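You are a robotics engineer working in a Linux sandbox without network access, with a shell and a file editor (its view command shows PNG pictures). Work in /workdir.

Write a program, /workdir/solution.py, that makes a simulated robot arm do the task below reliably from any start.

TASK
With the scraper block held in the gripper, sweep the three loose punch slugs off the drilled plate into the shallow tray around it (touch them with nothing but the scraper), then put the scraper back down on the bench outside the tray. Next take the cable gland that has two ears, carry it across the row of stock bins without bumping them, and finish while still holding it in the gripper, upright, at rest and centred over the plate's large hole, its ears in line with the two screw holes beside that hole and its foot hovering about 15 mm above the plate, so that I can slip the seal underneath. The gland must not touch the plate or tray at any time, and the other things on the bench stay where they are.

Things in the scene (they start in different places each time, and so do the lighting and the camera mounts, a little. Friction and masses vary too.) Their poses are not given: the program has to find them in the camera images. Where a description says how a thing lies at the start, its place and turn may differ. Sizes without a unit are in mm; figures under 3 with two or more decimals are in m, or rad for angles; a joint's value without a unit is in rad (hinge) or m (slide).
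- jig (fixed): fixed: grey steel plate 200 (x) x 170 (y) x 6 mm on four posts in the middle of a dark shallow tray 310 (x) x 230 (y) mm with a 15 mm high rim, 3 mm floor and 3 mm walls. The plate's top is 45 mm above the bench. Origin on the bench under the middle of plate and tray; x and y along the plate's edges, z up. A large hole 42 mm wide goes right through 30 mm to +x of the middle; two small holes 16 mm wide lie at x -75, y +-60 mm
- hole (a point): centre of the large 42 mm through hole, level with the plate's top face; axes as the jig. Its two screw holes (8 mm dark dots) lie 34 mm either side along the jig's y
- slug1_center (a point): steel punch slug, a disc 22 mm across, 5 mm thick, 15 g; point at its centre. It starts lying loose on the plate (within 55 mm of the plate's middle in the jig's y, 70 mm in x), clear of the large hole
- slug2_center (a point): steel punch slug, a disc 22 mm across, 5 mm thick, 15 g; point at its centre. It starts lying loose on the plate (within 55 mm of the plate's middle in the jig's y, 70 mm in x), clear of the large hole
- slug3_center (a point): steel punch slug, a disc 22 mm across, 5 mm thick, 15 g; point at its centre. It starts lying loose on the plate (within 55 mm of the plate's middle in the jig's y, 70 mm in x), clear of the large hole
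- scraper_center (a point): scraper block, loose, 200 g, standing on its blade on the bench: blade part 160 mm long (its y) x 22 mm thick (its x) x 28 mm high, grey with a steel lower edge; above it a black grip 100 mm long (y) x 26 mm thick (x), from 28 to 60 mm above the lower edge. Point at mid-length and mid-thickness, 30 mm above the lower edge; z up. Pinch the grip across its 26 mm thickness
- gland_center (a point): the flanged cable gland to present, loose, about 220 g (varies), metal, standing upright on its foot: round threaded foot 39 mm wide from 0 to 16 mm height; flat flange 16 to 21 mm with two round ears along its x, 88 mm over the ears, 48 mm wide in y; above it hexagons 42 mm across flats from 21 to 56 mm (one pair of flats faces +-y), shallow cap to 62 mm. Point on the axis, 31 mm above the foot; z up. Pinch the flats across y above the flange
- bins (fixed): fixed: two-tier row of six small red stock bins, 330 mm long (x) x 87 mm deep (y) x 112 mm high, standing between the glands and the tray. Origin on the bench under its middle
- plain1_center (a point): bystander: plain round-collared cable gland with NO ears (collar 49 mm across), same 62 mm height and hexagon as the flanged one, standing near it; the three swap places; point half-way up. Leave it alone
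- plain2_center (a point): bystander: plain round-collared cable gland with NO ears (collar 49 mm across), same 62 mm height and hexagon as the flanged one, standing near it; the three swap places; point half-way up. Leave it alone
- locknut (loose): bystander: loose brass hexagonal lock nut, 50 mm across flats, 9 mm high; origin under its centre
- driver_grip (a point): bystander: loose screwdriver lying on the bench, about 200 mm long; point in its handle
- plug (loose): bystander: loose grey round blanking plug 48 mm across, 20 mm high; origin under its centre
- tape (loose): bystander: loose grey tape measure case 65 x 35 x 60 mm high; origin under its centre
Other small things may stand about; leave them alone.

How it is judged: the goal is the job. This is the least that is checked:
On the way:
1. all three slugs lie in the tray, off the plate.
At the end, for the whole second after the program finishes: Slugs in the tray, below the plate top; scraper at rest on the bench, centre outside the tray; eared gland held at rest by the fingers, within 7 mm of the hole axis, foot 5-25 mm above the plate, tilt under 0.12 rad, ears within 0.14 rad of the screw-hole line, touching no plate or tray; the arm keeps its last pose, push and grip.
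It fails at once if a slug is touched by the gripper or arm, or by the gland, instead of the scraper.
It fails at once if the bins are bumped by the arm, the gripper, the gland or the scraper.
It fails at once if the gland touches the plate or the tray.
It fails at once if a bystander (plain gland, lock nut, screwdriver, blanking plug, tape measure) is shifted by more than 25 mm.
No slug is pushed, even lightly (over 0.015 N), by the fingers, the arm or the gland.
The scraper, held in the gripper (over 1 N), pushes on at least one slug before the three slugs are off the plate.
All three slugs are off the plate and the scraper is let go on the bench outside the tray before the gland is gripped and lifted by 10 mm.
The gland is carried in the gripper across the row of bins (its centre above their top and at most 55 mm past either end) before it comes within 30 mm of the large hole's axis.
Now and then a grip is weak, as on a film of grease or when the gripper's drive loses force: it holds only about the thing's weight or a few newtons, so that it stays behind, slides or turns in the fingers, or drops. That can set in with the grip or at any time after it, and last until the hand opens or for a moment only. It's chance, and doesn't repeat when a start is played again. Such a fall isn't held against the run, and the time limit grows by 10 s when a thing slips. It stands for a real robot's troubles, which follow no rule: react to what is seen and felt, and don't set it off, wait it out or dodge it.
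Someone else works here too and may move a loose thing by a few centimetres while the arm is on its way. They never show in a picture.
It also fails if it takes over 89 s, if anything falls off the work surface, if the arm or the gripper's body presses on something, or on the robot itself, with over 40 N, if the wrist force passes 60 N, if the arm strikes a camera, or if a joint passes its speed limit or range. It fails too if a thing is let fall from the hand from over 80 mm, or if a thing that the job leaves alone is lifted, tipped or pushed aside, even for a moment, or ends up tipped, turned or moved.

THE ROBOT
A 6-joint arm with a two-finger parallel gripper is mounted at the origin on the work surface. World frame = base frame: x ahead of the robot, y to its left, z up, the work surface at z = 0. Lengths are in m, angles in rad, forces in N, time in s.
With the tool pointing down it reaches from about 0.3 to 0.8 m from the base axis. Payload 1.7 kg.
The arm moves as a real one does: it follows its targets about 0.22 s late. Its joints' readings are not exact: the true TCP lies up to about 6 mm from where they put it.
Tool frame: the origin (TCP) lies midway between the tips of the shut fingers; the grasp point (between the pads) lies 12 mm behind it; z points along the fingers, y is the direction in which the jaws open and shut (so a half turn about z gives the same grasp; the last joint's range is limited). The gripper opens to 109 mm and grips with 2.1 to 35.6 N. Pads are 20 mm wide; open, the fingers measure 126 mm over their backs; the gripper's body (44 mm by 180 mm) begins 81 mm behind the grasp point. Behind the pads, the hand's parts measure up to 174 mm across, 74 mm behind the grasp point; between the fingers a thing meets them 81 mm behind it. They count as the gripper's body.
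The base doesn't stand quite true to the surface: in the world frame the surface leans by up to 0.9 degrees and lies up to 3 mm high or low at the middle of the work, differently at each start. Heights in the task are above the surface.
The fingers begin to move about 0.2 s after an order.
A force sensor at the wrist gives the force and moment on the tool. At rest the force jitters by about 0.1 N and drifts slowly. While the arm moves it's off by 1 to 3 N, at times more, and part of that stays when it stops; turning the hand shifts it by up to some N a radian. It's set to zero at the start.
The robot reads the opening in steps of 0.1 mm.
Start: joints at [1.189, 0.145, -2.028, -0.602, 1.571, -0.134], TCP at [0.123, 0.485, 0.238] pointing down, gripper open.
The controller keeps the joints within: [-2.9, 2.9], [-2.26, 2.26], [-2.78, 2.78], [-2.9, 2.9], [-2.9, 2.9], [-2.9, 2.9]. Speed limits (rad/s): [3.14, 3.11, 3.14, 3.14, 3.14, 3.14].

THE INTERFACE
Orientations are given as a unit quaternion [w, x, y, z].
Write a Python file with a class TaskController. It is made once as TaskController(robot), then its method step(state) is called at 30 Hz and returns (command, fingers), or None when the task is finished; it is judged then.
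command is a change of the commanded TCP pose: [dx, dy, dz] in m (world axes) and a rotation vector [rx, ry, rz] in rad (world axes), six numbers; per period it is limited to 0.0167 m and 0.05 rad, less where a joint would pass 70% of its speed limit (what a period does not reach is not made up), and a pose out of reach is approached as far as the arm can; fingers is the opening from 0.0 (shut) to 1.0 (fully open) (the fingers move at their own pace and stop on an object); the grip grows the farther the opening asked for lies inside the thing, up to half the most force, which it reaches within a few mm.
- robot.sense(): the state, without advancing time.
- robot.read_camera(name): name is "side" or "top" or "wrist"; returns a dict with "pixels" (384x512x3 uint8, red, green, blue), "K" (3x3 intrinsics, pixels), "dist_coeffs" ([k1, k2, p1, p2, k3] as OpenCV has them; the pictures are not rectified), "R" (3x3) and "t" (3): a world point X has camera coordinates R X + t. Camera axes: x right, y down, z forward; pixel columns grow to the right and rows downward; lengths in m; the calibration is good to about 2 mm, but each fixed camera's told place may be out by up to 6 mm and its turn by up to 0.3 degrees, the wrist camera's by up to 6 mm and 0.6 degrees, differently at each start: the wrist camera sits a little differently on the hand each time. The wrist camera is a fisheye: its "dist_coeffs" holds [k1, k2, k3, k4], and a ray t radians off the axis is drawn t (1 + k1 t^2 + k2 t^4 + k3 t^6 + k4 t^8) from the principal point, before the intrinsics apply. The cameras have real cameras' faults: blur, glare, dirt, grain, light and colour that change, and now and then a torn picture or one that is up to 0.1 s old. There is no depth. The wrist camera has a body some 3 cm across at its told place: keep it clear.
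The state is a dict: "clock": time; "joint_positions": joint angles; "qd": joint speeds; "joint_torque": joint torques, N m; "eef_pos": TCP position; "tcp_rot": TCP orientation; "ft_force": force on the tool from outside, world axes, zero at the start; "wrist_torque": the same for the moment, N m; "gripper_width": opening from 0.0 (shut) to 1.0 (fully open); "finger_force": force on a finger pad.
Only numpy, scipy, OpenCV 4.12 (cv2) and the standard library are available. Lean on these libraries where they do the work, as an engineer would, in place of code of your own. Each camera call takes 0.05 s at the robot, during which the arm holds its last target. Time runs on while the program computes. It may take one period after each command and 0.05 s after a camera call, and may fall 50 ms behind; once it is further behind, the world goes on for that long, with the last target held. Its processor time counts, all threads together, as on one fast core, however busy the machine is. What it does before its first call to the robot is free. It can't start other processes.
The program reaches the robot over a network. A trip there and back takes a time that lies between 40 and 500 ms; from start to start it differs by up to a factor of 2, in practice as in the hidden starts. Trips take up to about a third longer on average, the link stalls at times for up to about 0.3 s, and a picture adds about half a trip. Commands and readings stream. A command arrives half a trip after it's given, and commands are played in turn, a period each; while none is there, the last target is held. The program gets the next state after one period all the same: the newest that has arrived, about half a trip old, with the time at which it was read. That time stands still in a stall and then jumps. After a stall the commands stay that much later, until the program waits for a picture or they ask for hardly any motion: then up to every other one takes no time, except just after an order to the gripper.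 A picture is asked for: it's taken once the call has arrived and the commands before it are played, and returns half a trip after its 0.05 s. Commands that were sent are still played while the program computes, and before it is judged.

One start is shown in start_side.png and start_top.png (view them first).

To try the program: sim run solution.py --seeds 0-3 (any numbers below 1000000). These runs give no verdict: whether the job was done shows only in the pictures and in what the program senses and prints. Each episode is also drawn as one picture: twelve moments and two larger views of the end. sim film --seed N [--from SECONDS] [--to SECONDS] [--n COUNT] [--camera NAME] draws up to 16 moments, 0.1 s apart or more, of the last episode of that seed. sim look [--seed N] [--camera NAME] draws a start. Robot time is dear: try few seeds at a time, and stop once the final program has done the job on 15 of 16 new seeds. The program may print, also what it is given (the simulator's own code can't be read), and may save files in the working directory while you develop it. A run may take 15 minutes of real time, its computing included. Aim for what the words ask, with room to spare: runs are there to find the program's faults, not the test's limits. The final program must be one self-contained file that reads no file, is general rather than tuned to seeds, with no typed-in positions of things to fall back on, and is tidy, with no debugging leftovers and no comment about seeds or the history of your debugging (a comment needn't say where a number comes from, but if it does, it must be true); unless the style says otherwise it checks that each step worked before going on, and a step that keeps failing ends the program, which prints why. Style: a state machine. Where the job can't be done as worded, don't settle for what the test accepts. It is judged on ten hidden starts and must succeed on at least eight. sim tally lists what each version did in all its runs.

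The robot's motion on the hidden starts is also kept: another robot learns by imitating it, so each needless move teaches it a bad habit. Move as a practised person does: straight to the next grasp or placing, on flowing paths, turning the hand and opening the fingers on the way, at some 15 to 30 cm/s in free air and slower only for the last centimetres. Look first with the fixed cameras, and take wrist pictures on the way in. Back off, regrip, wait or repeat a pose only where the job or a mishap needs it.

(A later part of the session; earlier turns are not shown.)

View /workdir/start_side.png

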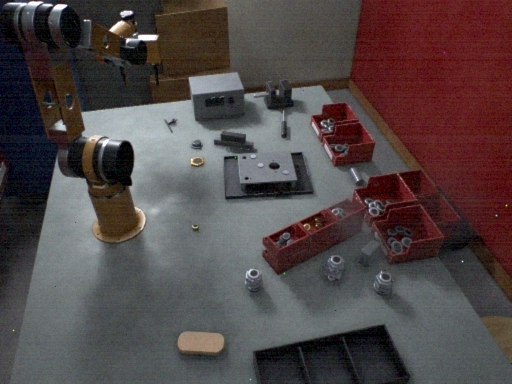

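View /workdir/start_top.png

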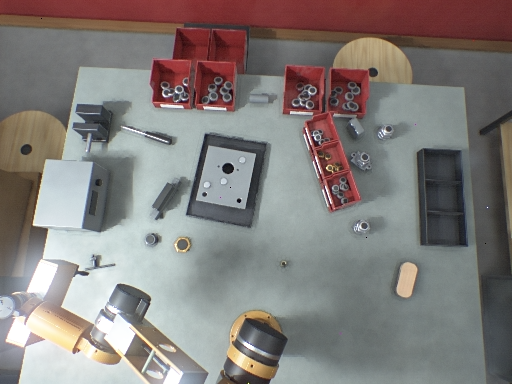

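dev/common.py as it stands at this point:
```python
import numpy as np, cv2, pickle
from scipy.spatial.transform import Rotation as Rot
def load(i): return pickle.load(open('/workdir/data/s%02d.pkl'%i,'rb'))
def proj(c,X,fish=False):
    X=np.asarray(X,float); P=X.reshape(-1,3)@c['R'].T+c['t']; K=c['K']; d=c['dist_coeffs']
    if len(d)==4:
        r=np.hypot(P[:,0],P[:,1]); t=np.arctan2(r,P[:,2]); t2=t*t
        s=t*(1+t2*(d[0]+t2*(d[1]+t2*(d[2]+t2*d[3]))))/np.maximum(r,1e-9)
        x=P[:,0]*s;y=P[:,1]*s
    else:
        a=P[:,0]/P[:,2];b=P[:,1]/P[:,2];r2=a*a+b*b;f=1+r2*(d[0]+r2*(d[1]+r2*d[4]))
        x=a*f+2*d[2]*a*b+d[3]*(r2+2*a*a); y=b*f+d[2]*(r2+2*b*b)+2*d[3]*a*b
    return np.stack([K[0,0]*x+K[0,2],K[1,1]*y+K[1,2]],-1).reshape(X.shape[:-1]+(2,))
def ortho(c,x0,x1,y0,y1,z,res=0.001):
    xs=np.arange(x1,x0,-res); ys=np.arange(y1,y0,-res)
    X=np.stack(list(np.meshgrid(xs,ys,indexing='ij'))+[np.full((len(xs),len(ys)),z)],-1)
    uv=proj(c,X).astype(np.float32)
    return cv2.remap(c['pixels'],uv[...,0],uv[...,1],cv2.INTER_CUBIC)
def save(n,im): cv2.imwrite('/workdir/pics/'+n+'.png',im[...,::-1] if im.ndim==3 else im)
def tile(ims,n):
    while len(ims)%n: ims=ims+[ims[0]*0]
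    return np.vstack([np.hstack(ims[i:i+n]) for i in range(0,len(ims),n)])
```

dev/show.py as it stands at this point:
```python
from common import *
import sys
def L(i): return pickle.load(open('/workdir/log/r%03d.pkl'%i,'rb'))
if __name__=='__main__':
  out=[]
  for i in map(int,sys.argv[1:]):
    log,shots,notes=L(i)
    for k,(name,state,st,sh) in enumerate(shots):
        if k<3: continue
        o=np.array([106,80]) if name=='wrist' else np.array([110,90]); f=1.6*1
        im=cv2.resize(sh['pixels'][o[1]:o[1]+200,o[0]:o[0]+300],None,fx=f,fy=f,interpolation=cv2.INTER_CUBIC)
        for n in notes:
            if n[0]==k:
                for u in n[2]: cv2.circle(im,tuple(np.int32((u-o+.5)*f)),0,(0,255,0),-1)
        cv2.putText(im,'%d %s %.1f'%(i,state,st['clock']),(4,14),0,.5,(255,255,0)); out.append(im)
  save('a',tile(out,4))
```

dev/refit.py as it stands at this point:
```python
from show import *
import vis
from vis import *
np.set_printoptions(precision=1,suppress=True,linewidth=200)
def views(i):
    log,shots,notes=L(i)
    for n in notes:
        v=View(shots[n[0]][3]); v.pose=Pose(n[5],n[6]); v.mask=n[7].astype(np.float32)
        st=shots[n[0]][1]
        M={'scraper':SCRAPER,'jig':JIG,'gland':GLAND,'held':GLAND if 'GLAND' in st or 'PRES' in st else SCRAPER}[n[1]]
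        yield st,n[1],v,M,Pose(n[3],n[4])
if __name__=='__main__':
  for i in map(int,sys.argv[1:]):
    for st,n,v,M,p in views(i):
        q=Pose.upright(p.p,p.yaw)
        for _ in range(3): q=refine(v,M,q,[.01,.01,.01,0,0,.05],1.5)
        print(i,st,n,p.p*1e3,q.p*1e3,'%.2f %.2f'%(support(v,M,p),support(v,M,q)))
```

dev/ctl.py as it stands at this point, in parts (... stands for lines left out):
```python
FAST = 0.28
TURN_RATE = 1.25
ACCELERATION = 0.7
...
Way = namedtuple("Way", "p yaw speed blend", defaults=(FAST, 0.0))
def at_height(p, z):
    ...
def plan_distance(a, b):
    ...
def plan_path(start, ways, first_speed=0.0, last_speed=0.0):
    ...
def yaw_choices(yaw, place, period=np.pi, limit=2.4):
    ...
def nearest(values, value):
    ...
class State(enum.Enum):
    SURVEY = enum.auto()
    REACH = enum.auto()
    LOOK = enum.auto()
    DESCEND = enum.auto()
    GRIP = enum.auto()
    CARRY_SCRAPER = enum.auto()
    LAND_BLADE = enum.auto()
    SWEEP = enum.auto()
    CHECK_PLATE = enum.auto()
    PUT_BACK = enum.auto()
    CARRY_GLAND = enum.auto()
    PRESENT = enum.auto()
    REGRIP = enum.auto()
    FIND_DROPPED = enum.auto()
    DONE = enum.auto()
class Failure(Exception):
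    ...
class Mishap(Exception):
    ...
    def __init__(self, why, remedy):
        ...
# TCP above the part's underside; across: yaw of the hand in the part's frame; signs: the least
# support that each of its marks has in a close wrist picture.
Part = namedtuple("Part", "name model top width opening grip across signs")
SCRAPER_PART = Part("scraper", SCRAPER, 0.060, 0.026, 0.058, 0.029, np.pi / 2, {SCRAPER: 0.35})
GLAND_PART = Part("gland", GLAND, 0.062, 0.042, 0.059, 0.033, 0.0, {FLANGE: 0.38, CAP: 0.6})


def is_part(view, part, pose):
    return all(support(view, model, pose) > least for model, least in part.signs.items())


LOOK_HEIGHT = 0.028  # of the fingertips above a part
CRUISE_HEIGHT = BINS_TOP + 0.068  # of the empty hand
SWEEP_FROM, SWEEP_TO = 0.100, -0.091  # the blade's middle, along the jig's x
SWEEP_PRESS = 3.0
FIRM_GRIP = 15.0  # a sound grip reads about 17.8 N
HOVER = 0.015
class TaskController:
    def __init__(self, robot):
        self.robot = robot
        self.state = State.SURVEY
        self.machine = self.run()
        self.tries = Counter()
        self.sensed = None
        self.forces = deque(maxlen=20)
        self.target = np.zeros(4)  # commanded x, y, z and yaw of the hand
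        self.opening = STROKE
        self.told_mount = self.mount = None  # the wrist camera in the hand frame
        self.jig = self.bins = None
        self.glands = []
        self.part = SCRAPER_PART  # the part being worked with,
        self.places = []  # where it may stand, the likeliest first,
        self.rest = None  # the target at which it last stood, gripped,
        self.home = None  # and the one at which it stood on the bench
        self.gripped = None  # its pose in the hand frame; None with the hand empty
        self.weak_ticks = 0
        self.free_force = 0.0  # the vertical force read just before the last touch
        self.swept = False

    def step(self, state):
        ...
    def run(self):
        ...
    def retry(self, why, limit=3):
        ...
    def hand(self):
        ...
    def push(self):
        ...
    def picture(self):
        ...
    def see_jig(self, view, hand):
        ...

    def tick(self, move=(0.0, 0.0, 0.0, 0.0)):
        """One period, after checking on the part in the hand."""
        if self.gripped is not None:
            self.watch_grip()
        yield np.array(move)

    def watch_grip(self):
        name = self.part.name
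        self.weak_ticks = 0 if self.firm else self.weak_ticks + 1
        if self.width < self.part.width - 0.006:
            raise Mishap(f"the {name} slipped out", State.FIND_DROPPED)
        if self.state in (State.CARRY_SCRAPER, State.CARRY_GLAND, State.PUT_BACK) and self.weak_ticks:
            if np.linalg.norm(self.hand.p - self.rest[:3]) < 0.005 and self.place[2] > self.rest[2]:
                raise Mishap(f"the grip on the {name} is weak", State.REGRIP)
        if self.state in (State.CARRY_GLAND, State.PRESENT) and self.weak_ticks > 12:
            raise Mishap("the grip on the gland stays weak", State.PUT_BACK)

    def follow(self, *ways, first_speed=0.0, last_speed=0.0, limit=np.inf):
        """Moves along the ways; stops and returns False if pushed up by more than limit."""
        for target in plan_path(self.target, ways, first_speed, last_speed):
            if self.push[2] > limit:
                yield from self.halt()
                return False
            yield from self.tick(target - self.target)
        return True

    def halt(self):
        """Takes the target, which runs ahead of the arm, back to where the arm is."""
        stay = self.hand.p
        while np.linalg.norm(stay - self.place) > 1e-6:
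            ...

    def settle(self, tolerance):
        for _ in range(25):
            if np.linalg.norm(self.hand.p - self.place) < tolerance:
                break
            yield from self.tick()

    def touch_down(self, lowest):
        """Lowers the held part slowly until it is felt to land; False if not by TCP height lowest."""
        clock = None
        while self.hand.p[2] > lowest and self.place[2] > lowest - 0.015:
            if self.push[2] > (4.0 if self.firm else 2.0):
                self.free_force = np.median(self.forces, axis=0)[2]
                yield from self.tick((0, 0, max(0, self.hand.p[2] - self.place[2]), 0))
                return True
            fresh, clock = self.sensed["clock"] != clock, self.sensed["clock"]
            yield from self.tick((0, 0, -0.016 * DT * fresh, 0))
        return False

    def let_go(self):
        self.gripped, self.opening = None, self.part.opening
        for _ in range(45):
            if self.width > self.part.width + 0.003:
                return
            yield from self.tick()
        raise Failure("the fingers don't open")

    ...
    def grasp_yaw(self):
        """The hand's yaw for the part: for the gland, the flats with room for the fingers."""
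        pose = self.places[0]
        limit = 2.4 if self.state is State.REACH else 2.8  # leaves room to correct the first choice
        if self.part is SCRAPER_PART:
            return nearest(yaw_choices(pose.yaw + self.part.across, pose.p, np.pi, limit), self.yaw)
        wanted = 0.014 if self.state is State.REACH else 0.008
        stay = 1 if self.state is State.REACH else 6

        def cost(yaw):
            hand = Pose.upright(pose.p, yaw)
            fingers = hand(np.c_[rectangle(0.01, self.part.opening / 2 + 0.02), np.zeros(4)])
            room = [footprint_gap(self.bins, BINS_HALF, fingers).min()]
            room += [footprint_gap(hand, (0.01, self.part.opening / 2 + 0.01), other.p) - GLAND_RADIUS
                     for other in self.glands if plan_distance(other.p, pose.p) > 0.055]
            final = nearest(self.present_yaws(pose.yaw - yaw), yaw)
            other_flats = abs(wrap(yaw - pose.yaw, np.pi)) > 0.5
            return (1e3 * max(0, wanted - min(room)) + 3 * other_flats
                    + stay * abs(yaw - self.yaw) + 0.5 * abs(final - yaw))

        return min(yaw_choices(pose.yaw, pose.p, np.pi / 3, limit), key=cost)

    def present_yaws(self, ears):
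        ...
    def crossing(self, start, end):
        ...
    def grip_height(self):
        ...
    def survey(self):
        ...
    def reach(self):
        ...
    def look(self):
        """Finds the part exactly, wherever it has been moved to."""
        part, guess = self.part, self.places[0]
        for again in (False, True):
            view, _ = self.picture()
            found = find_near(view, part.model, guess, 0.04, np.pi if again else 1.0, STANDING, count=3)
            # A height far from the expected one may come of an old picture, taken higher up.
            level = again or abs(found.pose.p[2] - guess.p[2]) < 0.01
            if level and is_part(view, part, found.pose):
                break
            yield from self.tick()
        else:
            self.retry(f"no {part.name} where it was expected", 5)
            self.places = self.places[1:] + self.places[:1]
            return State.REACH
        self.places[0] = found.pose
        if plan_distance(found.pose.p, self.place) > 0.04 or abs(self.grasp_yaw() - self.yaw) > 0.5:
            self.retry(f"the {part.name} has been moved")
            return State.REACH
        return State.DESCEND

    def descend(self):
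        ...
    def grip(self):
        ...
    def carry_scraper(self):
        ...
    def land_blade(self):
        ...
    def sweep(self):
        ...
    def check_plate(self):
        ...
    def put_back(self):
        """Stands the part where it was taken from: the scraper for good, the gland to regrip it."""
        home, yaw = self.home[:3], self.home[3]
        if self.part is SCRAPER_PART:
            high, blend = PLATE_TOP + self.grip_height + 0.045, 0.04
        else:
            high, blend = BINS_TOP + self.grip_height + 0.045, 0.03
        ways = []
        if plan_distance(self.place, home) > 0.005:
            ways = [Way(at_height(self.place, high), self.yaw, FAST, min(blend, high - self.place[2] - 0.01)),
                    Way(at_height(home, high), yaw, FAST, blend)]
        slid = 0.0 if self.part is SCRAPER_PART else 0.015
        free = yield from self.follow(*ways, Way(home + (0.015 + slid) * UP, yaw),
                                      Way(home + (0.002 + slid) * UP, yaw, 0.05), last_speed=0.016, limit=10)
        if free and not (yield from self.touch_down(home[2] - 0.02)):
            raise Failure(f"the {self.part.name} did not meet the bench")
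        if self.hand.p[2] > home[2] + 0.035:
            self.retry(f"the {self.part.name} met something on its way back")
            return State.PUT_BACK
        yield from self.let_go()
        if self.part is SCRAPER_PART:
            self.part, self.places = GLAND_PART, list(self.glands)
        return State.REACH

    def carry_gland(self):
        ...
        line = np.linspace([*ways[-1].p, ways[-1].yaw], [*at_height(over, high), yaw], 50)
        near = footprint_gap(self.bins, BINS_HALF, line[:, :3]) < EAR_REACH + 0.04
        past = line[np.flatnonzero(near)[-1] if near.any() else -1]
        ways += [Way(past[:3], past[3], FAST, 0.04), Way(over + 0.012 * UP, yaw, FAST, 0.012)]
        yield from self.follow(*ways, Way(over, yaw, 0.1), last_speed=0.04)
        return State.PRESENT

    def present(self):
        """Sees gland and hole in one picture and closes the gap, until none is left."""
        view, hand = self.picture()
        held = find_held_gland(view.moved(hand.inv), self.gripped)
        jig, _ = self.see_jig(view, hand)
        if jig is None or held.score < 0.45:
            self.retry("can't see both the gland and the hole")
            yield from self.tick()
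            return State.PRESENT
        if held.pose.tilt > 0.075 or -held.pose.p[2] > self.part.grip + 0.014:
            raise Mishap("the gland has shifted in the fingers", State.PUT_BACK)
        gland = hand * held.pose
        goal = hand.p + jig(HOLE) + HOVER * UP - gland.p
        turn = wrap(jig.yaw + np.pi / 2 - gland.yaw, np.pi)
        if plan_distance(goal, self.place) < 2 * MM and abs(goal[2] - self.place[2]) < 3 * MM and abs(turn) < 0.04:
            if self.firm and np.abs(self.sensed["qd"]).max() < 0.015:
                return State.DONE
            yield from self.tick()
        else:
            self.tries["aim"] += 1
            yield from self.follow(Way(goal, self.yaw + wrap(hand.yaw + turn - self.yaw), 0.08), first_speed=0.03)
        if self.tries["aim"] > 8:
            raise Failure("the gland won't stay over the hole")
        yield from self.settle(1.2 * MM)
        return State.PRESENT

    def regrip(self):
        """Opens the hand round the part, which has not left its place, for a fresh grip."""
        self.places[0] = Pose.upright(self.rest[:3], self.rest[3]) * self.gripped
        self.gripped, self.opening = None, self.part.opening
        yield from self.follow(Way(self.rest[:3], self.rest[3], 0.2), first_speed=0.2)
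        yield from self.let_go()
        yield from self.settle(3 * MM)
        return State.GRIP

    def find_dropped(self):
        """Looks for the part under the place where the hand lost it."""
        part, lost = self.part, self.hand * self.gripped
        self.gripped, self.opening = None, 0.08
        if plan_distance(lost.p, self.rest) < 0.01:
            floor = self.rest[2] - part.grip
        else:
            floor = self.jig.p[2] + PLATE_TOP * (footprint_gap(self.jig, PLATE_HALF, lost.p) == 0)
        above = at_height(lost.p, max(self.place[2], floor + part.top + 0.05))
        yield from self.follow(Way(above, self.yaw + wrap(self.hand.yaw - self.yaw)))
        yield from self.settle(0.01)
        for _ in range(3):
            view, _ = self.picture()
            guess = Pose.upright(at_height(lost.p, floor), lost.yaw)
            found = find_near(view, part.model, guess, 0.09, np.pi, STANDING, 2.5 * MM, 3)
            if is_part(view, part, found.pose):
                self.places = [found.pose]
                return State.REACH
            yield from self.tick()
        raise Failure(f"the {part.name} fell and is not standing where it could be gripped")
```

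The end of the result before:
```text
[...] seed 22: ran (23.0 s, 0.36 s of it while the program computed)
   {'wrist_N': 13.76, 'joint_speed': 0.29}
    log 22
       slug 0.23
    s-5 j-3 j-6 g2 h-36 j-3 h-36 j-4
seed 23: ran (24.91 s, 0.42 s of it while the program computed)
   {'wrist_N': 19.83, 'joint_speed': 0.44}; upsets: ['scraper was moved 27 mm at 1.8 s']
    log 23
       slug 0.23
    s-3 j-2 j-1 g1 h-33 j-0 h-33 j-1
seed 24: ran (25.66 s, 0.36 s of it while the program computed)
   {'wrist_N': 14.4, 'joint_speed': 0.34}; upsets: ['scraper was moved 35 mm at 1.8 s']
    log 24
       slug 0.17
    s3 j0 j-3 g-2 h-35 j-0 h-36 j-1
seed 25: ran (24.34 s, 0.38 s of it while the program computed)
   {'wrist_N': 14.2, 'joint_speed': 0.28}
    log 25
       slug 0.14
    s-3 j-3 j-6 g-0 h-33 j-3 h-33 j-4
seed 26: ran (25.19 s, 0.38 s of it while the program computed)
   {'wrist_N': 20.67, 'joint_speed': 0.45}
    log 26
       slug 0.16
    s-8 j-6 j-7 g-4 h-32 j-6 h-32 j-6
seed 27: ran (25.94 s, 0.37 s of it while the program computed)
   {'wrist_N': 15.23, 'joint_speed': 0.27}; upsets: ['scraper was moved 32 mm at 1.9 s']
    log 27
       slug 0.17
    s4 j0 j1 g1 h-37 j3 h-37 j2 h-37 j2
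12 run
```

```bash
cd /workdir/dev; cat > ends.py <<'E'
from common import *
import sys,glob,os
out=[]
for s in range(int(sys.argv[1]),int(sys.argv[2])+1):
    f=max(glob.glob('/workdir/pics/film_*_%d.png'%s),key=os.path.getmtime); im=cv2.imread(f)[...,::-1]
    a=cv2.resize(im[815:965,200:400],None,fx=1.6,fy=1.6,interpolation=cv2.INTER_CUBIC); a=(255*(a/max(60,np.percentile(a,99))).clip(0,1)**.8).astype(np.uint8)
    b=np.ascontiguousarray(im[780:1020,730:1050]); cv2.putText(a,str(s),(4,16),0,.6,(255,255,0),2); out.append(np.hstack([a,b]))
save('b',tile(out,3))
E
python3 ends.py 16 27; python3 show.py 16 21
```

View /workdir/pics/b.png

View /workdir/pics/a.png

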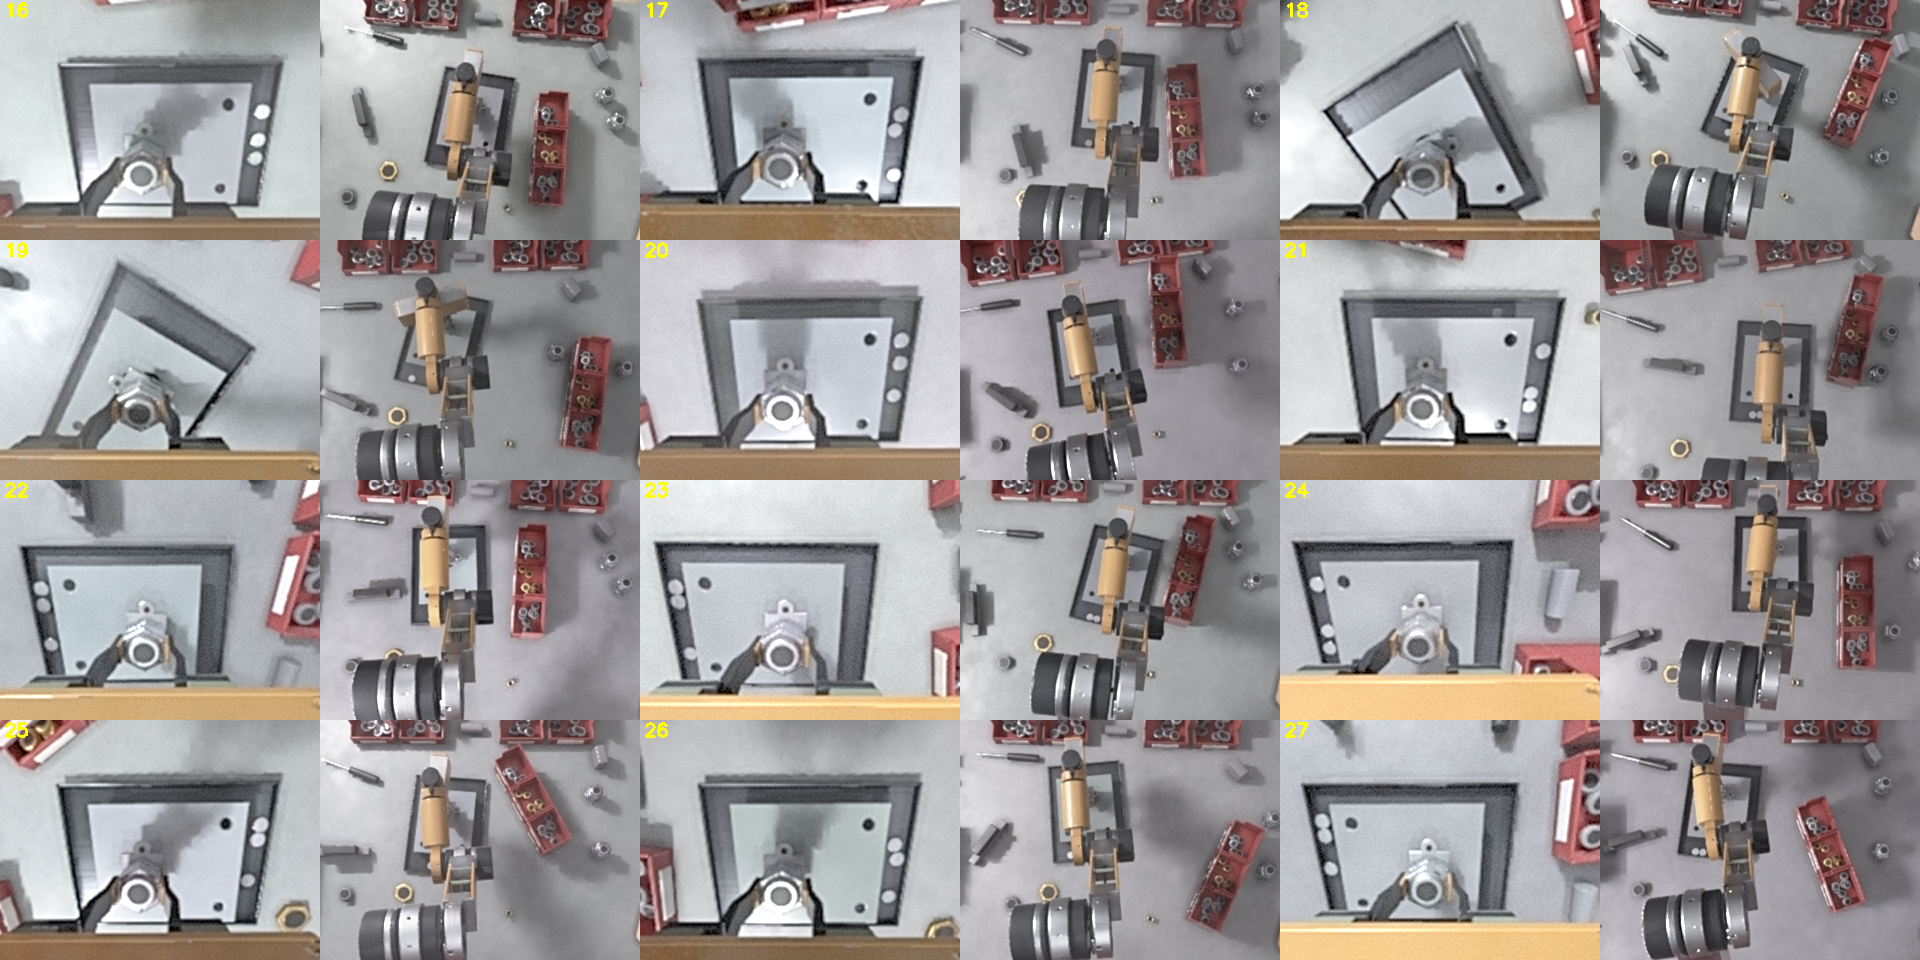

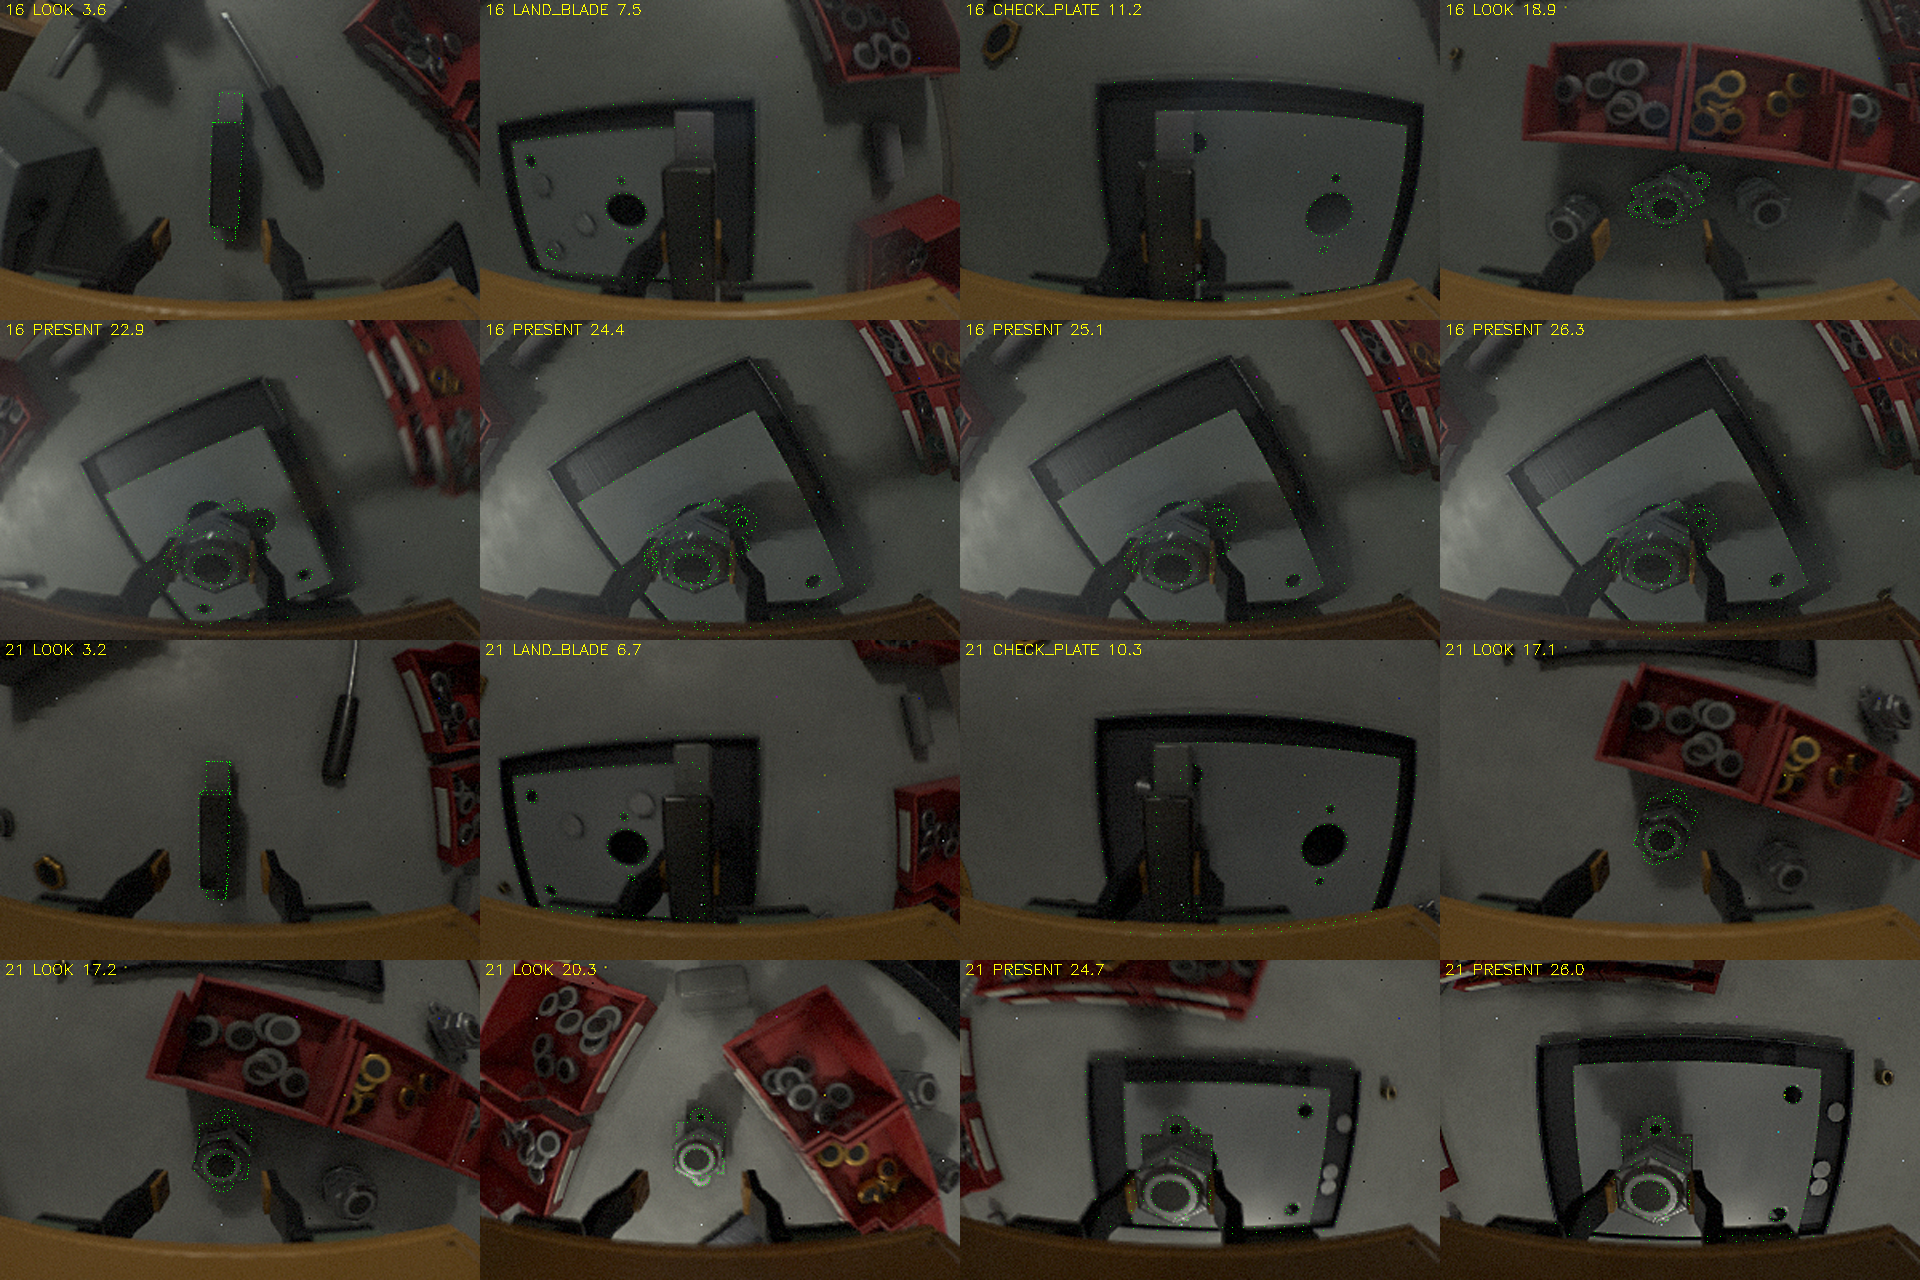

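```bash
cd /workdir/dev; python3 - <<'E'
from refit import *
for i in range(10,28):
    log,shots,notes=L(i); ev=[]
    for a,b in zip(log,log[1:]):
        if a[3] in('CARRY_SCRAPER','LAND_BLADE','SWEEP','CHECK_PLATE','PUT_BACK','CARRY_GLAND','PRESENT') and b[2]==0 and abs(a[0]['finger_force']-b[0]['finger_force'])>.25: ev.append('%s@%.1f:%.1f'%(a[3][:7],b[0]['clock'],b[0]['finger_force']))
    print(i,' '.join('%.2f'%support(v,M,p) for st,n,v,M,p in views(i) if n!='jig'),'|',' '.join(ev[:9]))
E
sim film --seed 24 --from 9 --to 13 --n 8 --camera wrist
```

```text
10 0.56 0.83 0.86 0.79 | 
11 0.67 0.87 0.91 0.89 0.90 | PRESENT@22.6:17.4 PRESENT@22.7:17.8
12 0.66 0.71 0.93 0.76 | 
13 0.71 0.89 0.83 0.84 | CARRY_G@21.0:17.2 CARRY_G@21.0:17.8
14 0.68 0.62 0.83 0.78 | 
15 0.66 0.92 0.88 0.78 0.84 | 
16 0.43 0.71 0.68 0.68 0.57 0.58 0.62 0.61 0.58 0.59 | 
17 0.60 0.63 0.84 0.74 | 
18 0.60 0.81 0.60 0.60 0.70 0.71 | 
19 0.61 0.77 0.79 0.73 | 
20 0.61 0.79 0.85 0.87 | 
21 0.53 0.38 0.39 0.62 0.83 0.81 | 
22 0.55 0.86 0.78 0.83 | 
23 0.77 0.89 0.87 0.92 | 
24 0.85 0.81 0.86 0.91 | 
25 0.64 0.77 0.85 0.78 | 
26 0.66 0.70 0.86 0.73 | 
27 0.62 0.79 0.83 0.84 0.84 | CARRY_S@4.5:17.8
picture: /workdir/dev/pics/part_0_24.png
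```

View /workdir/dev/pics/part_0_24.png

```bash
cd /workdir/dev; python3 - <<'E'
from refit import *
out=[]
for i in (24,18,16):
    log,shots,notes=L(i)
    for k in (4,-2,-1): 
        a=shots[k][3]['pixels'][100:280,130:390]; out.append(cv2.resize((255*(a/np.percentile(a,99)).clip(0,1)).astype(np.uint8),None,fx=2.3,fy=2.3,interpolation=cv2.INTER_CUBIC))
save('a',tile(out,3))
E
```

View /workdir/pics/a.png

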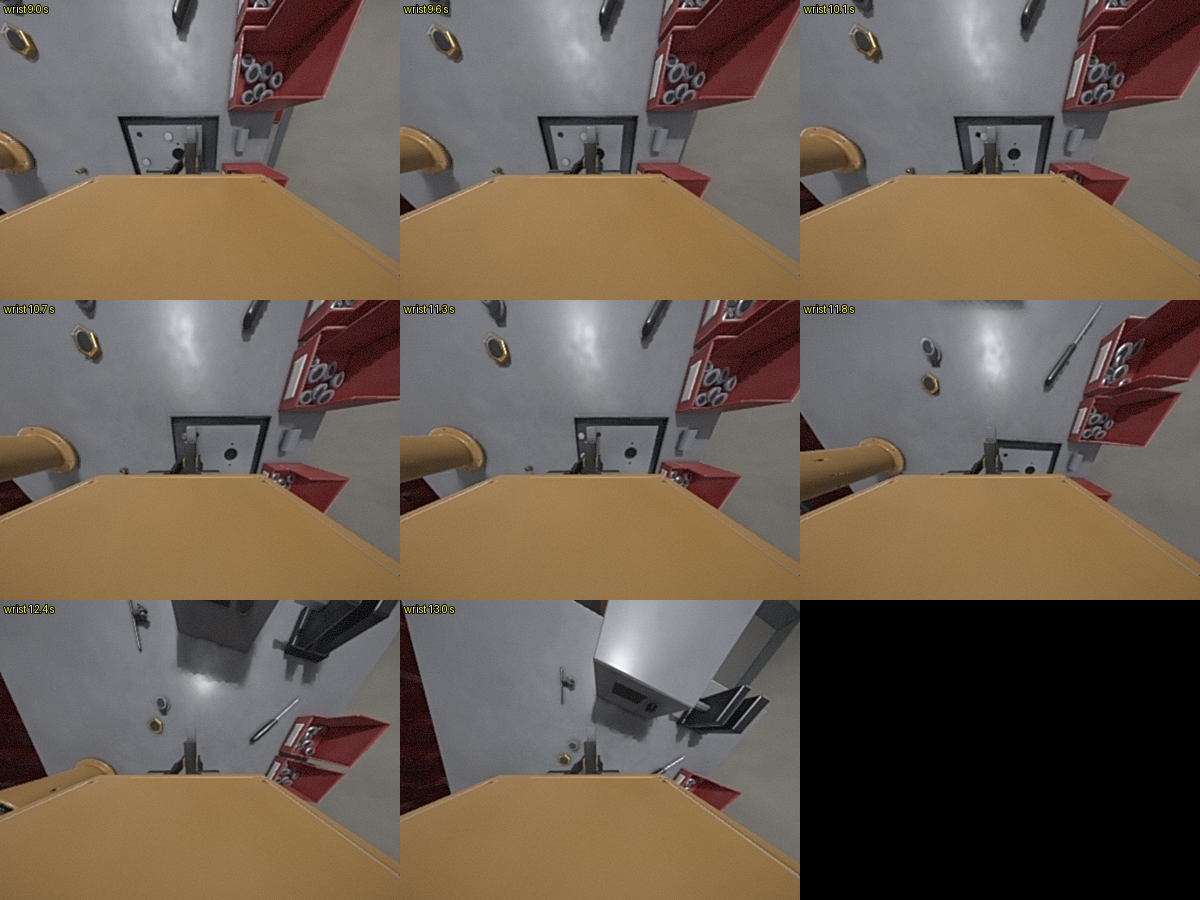

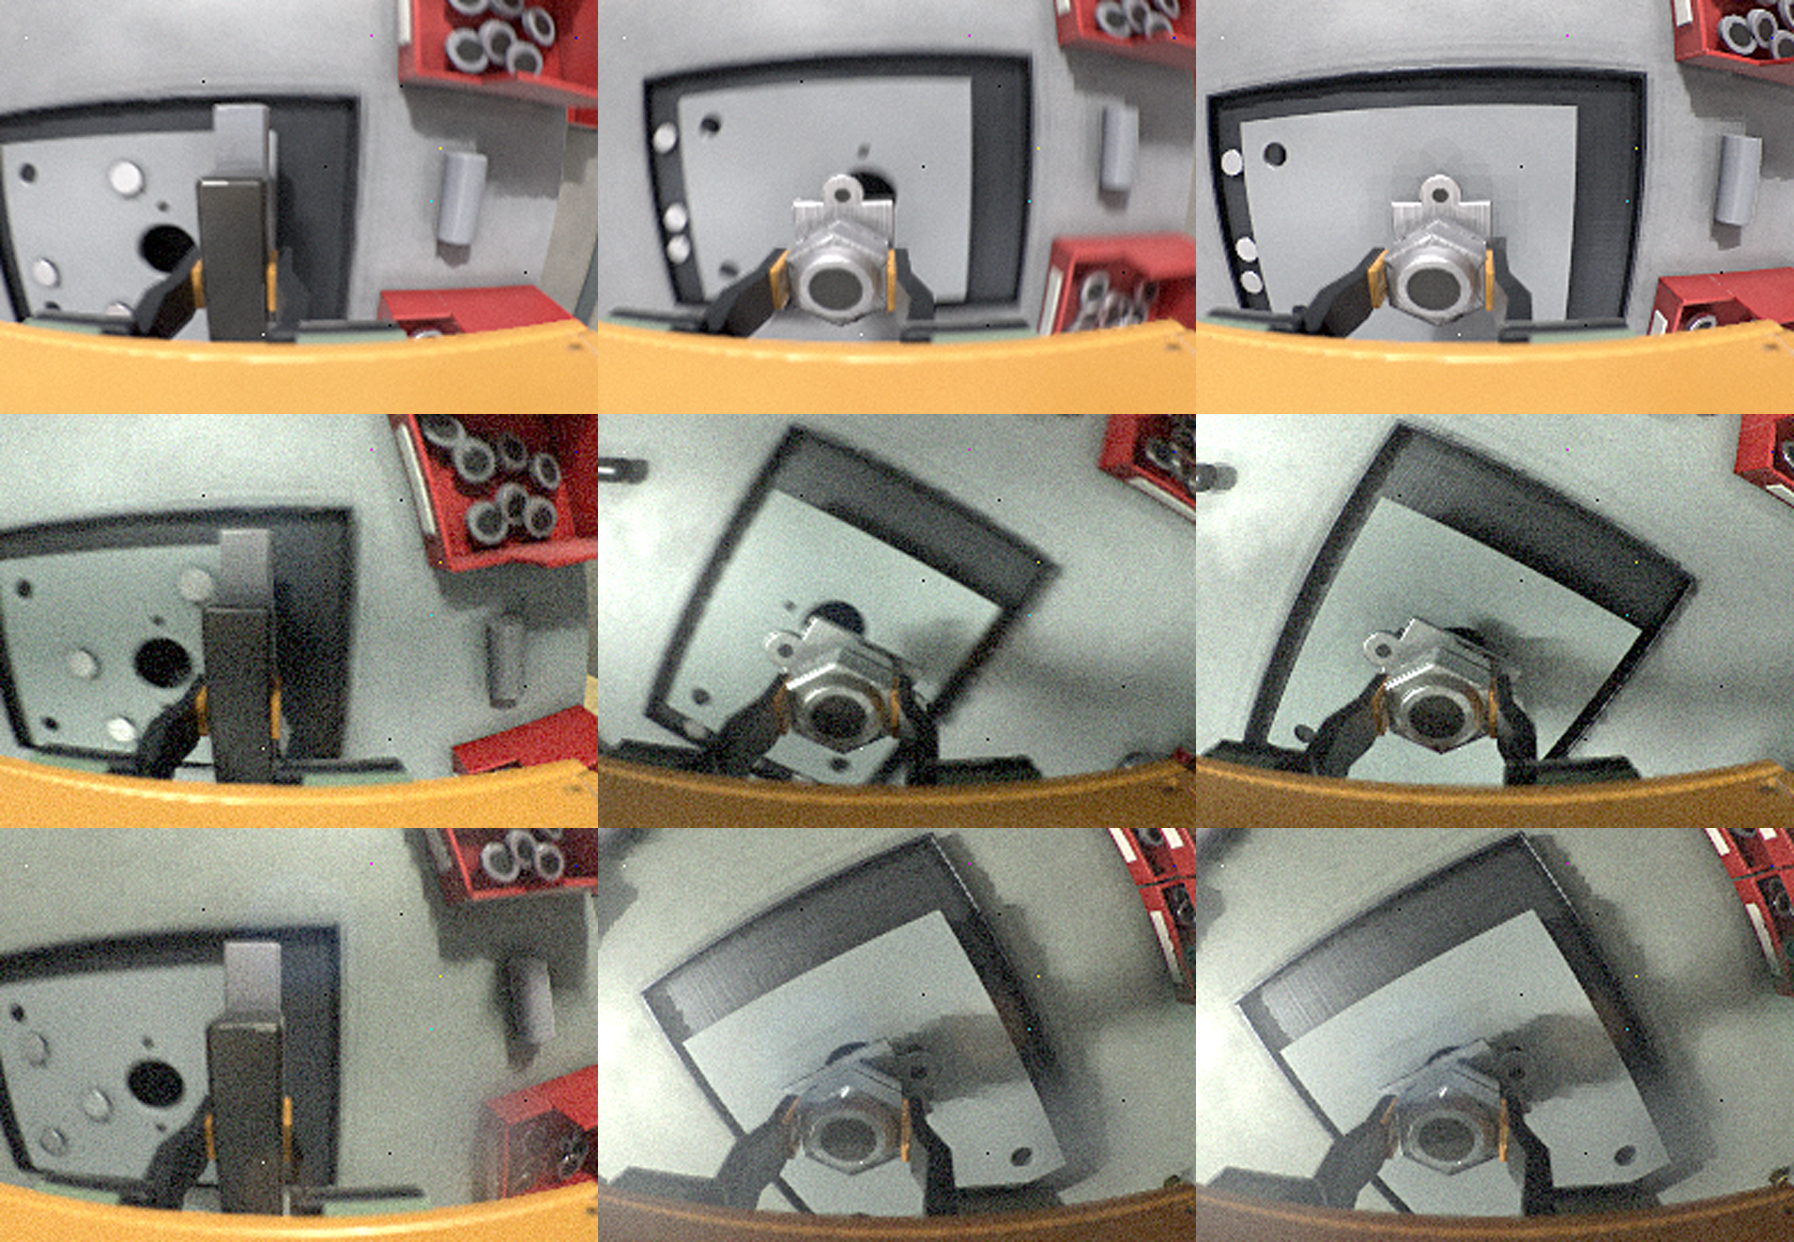

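```bash
cd /workdir/dev; python3 - <<'E'
s=open('ctl.py').read()
def R(a,b):
    global s
    assert s.count(a)>=1,a
    s=s.replace(a,b)
def B(a,b,new):
    global s
    i=s.index(a); j=s.index(b,i); s=s[:i]+new+s[j:]
B('    def watch_grip','    def follow','''    def watch_grip(self):
        """Breaks off if the part is lost, or if the grip is weak and the part can be set down."""
        name, now = self.part.name, self.sensed["clock"]
        if self.width < self.part.width / 2:
            raise Mishap(f"the {name} slipped out", State.FIND_DROPPED)
        if self.firm:
            self.last_firm = now
            return
        why = f"the grip on the {name} is weak"
        carrying = self.state in (State.CARRY_SCRAPER, State.CARRY_GLAND)
        lifting = carrying or self.state is State.PUT_BACK and self.rest is not self.home
        if lifting and np.linalg.norm(self.hand.p - self.rest[:3]) < 0.005:
            raise Mishap(why, State.REGRIP)
        if carrying and plan_distance(self.hand.p, self.home[:3]) < 0.008:
            raise Mishap(why, State.PUT_BACK)
        if self.state in (State.CARRY_GLAND, State.PRESENT) and now - self.last_firm > 0.5:
            raise Mishap(why, State.PUT_BACK)

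''')
R("        self.weak_ticks = 0\n        self.free_force","        self.last_firm = 0.0\n        self.free_force")
R("        self.weak_ticks = 0\n","")
R('''stops and returns False if pushed up by more than limit."""''','''stops and returns False if, going down, it meets over limit N."""''')
R("if self.push[2] > limit:","if target[2] < self.place[2] - 0.1 * MM and self.push[2] > limit:")
B('    def touch_down','    def let_go','''    def touch_down(self, lowest):
        """Lowers the held part slowly until it lands; False if it hasn't by TCP height lowest."""
        self.free_force, clock = np.median(self.forces, axis=0)[2], None
        while self.push[2] < (4.0 if self.firm else 2.0):
            if self.hand.p[2] < lowest or self.place[2] < lowest - 0.015:
                # A part that slides up in the fingers shows only by its weight being borne.
                if np.median(self.forces, axis=0)[2] - self.free_force < 1.5:
                    return False
                break
            fresh, clock = self.sensed["clock"] != clock, self.sensed["clock"]
            yield from self.tick((0, 0, -0.016 * DT * fresh, 0))
        yield from self.halt()
        return True

''')
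R('''    return all(support(view, model, pose) > least for''','''    return all(support(view, model, pose) > share * least for''')
R("def is_part(view, part, pose):","def is_part(view, part, pose, share=1.0):")
R('''        part, guess = self.part, self.places[0]
''','''        part, guess = self.part, self.places[0]
        missing = f"no {part.name} where it was expected"
        share = 1.0 if self.tries[missing] < len(self.places) else 0.75  # for poor light
''')
R("if level and is_part(view, part, found.pose):","if level and is_part(view, part, found.pose, share):")
R('''self.retry(f"no {part.name} where it was expected", 5)''','''self.retry(missing, 2 * len(self.places))''')
R('''        if self.part is SCRAPER_PART:
            self.part, self.places = GLAND_PART, list(self.glands)
        return State.REACH
''','''        if self.part is SCRAPER_PART and self.swept:
            self.part, self.places = GLAND_PART, list(self.glands)
        return State.REACH
''')
R('''"""Stands the part where it was taken from: the scraper for good, the gland to regrip it."""''','''"""Stands the part where it was taken from: the scraper after use, or either to regrip it."""''')
R("slid = 0.0 if self.part is SCRAPER_PART else 0.015","slid = 0.002 if self.swept and self.part is SCRAPER_PART else 0.015")
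R("(0.015 + slid)","(0.013 + slid)"); R("(0.002 + slid) * UP","slid * UP"); R("touch_down(home[2] - 0.02)","touch_down(home[2] - 0.015)")
B('    def present(self)','    def regrip','''    def present(self):
        """Sees gland and hole in one picture and closes the gap, until none is left."""
        view, hand = self.picture()
        held = find_held_gland(view.moved(hand.inv), self.gripped)
        jig, _ = self.see_jig(view, hand)
        yield from self.tick()
        if jig is None or held.score < 0.4:
            self.retry("can't see both the gland and the hole", 5)
            if self.tries["can't see both the gland and the hole"] % 3:
                return State.PRESENT
        if held.score < 0.4 or held.pose.tilt > 0.075 or held.pose.p[2] < self.gripped.p[2] - 0.014:
            raise Mishap("the gland has shifted in the fingers", State.PUT_BACK)
        if jig is None:
            return State.PRESENT
        gland = hand * held.pose
        goal = hand.p + jig(HOLE) + HOVER * UP - gland.p
        turn = wrap(jig.yaw + np.pi / 2 - gland.yaw, np.pi)
        gap = goal - self.place
        if np.hypot(*gap[:2]) > 2.5 * MM or abs(gap[2]) > 4 * MM or abs(turn) > 0.05:
            yaw = self.yaw + wrap(hand.yaw + turn - self.yaw)
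            yield from self.follow(Way(goal, yaw, 0.08), first_speed=0.03)
        elif self.firm and np.abs(self.sensed["qd"]).max() < 0.015:
            return State.DONE
        self.tries["aim"] += 1
        if self.tries["aim"] > 12:
            raise Failure("the gland won't stay over the hole")
        yield from self.settle(1.2 * MM)
        return State.PRESENT

''')
R('''            if is_part(view, part, found.pose):
                self.places = [found.pose]
''','''            if is_part(view, part, found.pose):
                self.places = [found.pose]
                if part is SCRAPER_PART and self.swept and footprint_gap(self.jig, TRAY_HALF, found.pose.p) > 0.015:
                    self.part, self.places = GLAND_PART, list(self.glands)
''')
R("plan_distance(lost.p, self.rest)","plan_distance(lost.p, self.rest[:3])")
open('ctl.py','w').write(s)
E
cat > inject.py <<'E'

_Logged = TaskController
class TaskController(_Logged):
    """Fault injection for testing the recoveries."""
    def __init__(s, robot):
        super().__init__(robot); s._todo = list(PLANS[(s._id - BASE) % len(PLANS)]); s._on = None; s._seen = {}; s._weak = False
        print('plan', s._todo)
        sense = s.robot.sense; s.robot.sense = lambda: s._fake(sense())
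    def _fake(s, st):
        st = dict(st)
        if s._weak: st['finger_force'] = min(st['finger_force'], 9.0)
        elif s._on and s.gripped is not None: st['finger_force'] = 17.8
        return st
    def step(s, st):
        t = st['clock']; name = s.state.name
        if getattr(s, '_name', None) != name: s._name, s._t0 = name, t
        if s._todo and not s._on and not s._weak and s._todo[0][0] == name and t - s._t0 >= s._todo[0][1]:
            _, _, kind, dur = s._todo.pop(0); print('   inject', kind, round(t, 2))
            if kind == 'weak': s._weak = True
            elif kind == 'slug': _fake_slug.append(1)
            else: s._on = t + dur
        out = super().step(s._fake(st))
        if out is None: return None
        if out[1] > 0: s._weak = False
        if s._on and t < s._on and out[1] == 0: return out[0], (s.part.width + 0.0015) / STROKE
        if s._on and t > s._on + .5: s._on = None
        return out
_fake_slug = []
_ss2 = slug_score
def slug_score(view, jig):
    return _fake_slug.pop() if _fake_slug else _ss2(view, jig)
E
cat > goi.sh <<'E'
cd /workdir; cat dev/vis.py dev/ctl.py dev/wrap.py dev/inject.py > dev/try.py; echo "BASE=$(ls log | grep -c '^r'); PLANS=$2" >> dev/try.py; sim run dev/try.py --seeds $1 | grep -v -e drawn -e printed | sed 's/peaks (forces.*limit)://'
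E
python3 - <<'E'
from refit import *
for i in range(10,28): print(*['%.2f/%.2f'%(support(v,FLANGE,p),support(v,CAP,p)) for st,n,v,M,p in views(i) if n=='gland'],end=' | ')
E
sh goi.sh 28-31 "[[('CARRY_SCRAPER',0,'open',.4),('PUT_BACK',0,'open',.4),('CARRY_GLAND',0,'open',.4)],[('SWEEP',.5,'weak',0),('CARRY_GLAND',1.5,'weak',0)],[('CARRY_SCRAPER',.5,'weak',0),('SWEEP',.5,'slug',0),('CARRY_GLAND',.5,'weak',0)],[('CARRY_SCRAPER',.7,'open',.4)]]"
```

```text
0.85/0.93 | 0.88/0.93 | 0.66/0.96 | 0.91/0.96 | 0.62/0.87 | 0.92/0.97 0.90/0.94 | 0.78/0.76 | 0.53/0.93 | 0.84/0.95 | 0.69/0.97 | 0.81/0.92 | 0.08/0.88 0.12/0.88 0.63/0.91 | 0.89/0.94 | 0.90/0.98 | 0.80/0.96 | 0.81/0.96 | 0.74/0.93 | 0.80/0.94 | seed 28: ran (33.21 s, 0.43 s of it while the program computed)
   {'wrist_N': 11.78, 'joint_speed': 0.3}
    log 29
    plan [('SWEEP', 0.5, 'weak', 0), ('CARRY_GLAND', 1.5, 'weak', 0)]
       inject weak 8.22
       slug 0.18
    PUT_BACK: the grip on the scraper is weak.
       inject weak 21.12
    CARRY_GLAND: the grip on the gland is weak.
    Done: the gland is held over the hole.
    s4 j2 j1 g4 g4 h-38 j3 h-38 j2
seed 29: ran (39.38 s, 0.39 s of it while the program computed)
   {'wrist_N': 17.58, 'joint_speed': 0.32}
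    log 30
    plan [('CARRY_SCRAPER', 0.5, 'weak', 0), ('SWEEP', 0.5, 'slug', 0), ('CARRY_GLAND', 0.5, 'weak', 0)]
       inject weak 4.83
    CARRY_SCRAPER: the grip on the scraper is weak.
       inject slug 13.6
    CHECK_PLATE: a slug is still on the plate.
       slug 0.14
       inject weak 29.42
    CARRY_GLAND: the grip on the gland is weak.
    Done: the gland is held over the hole.
    s-6 s-11 j-3 j-4 j-2 j-4 g4 g5 h-35 j-2 h-35 j-2
seed 30: ran (19.2 s, 0.42 s of it while the program computed)
   {'wrist_N': 3.65, 'joint_speed': 0.25}
    log 31
    plan [('CARRY_SCRAPER', 0.7, 'open', 0.4)]
       inject open 5.5
    CARRY_SCRAPER: the scraper slipped out.
    GRIP: the fingers did not close squarely on the scraper.
    GRIP: the fingers did not close squarely on the scraper.
    GRIP: the fingers did not close squarely on the scraper.
    Stopped in GRIP: the fingers did not close squarely on the scraper, 4 times.
    s-6 s3 s2 s1 s2 s2
seed 31: ran (29.53 s, 0.41 s of it while the program computed)
   {'wrist_N': 13.5, 'joint_speed': 0.42}; upsets: ['scraper was moved 18 mm at 2.5 s']
    log 28
    plan [('CARRY_SCRAPER', 0, 'open', 0.4), ('PUT_BACK', 0, 'open', 0.4), ('CARRY_GLAND', 0, 'open', 0.4)]
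       inject open 4.78
    CARRY_SCRAPER: the scraper slipped out.
       slug 0.18
       inject open 14.51
    PUT_BACK: the scraper slipped out.
    LOOK: no scraper where it was expected.
    GRIP: the fingers did not close squarely on the scraper.
    GRIP: the fingers did not close squarely on the scraper.
    GRIP: the fingers did not close squarely on the scraper.
    Stopped in GRIP: the fingers did not close squarely on the scraper, 4 times.
    s1 s-1 s-1 j-2 j-1 s36 s42 s35 s37 s35 s31 s30
4 run
```

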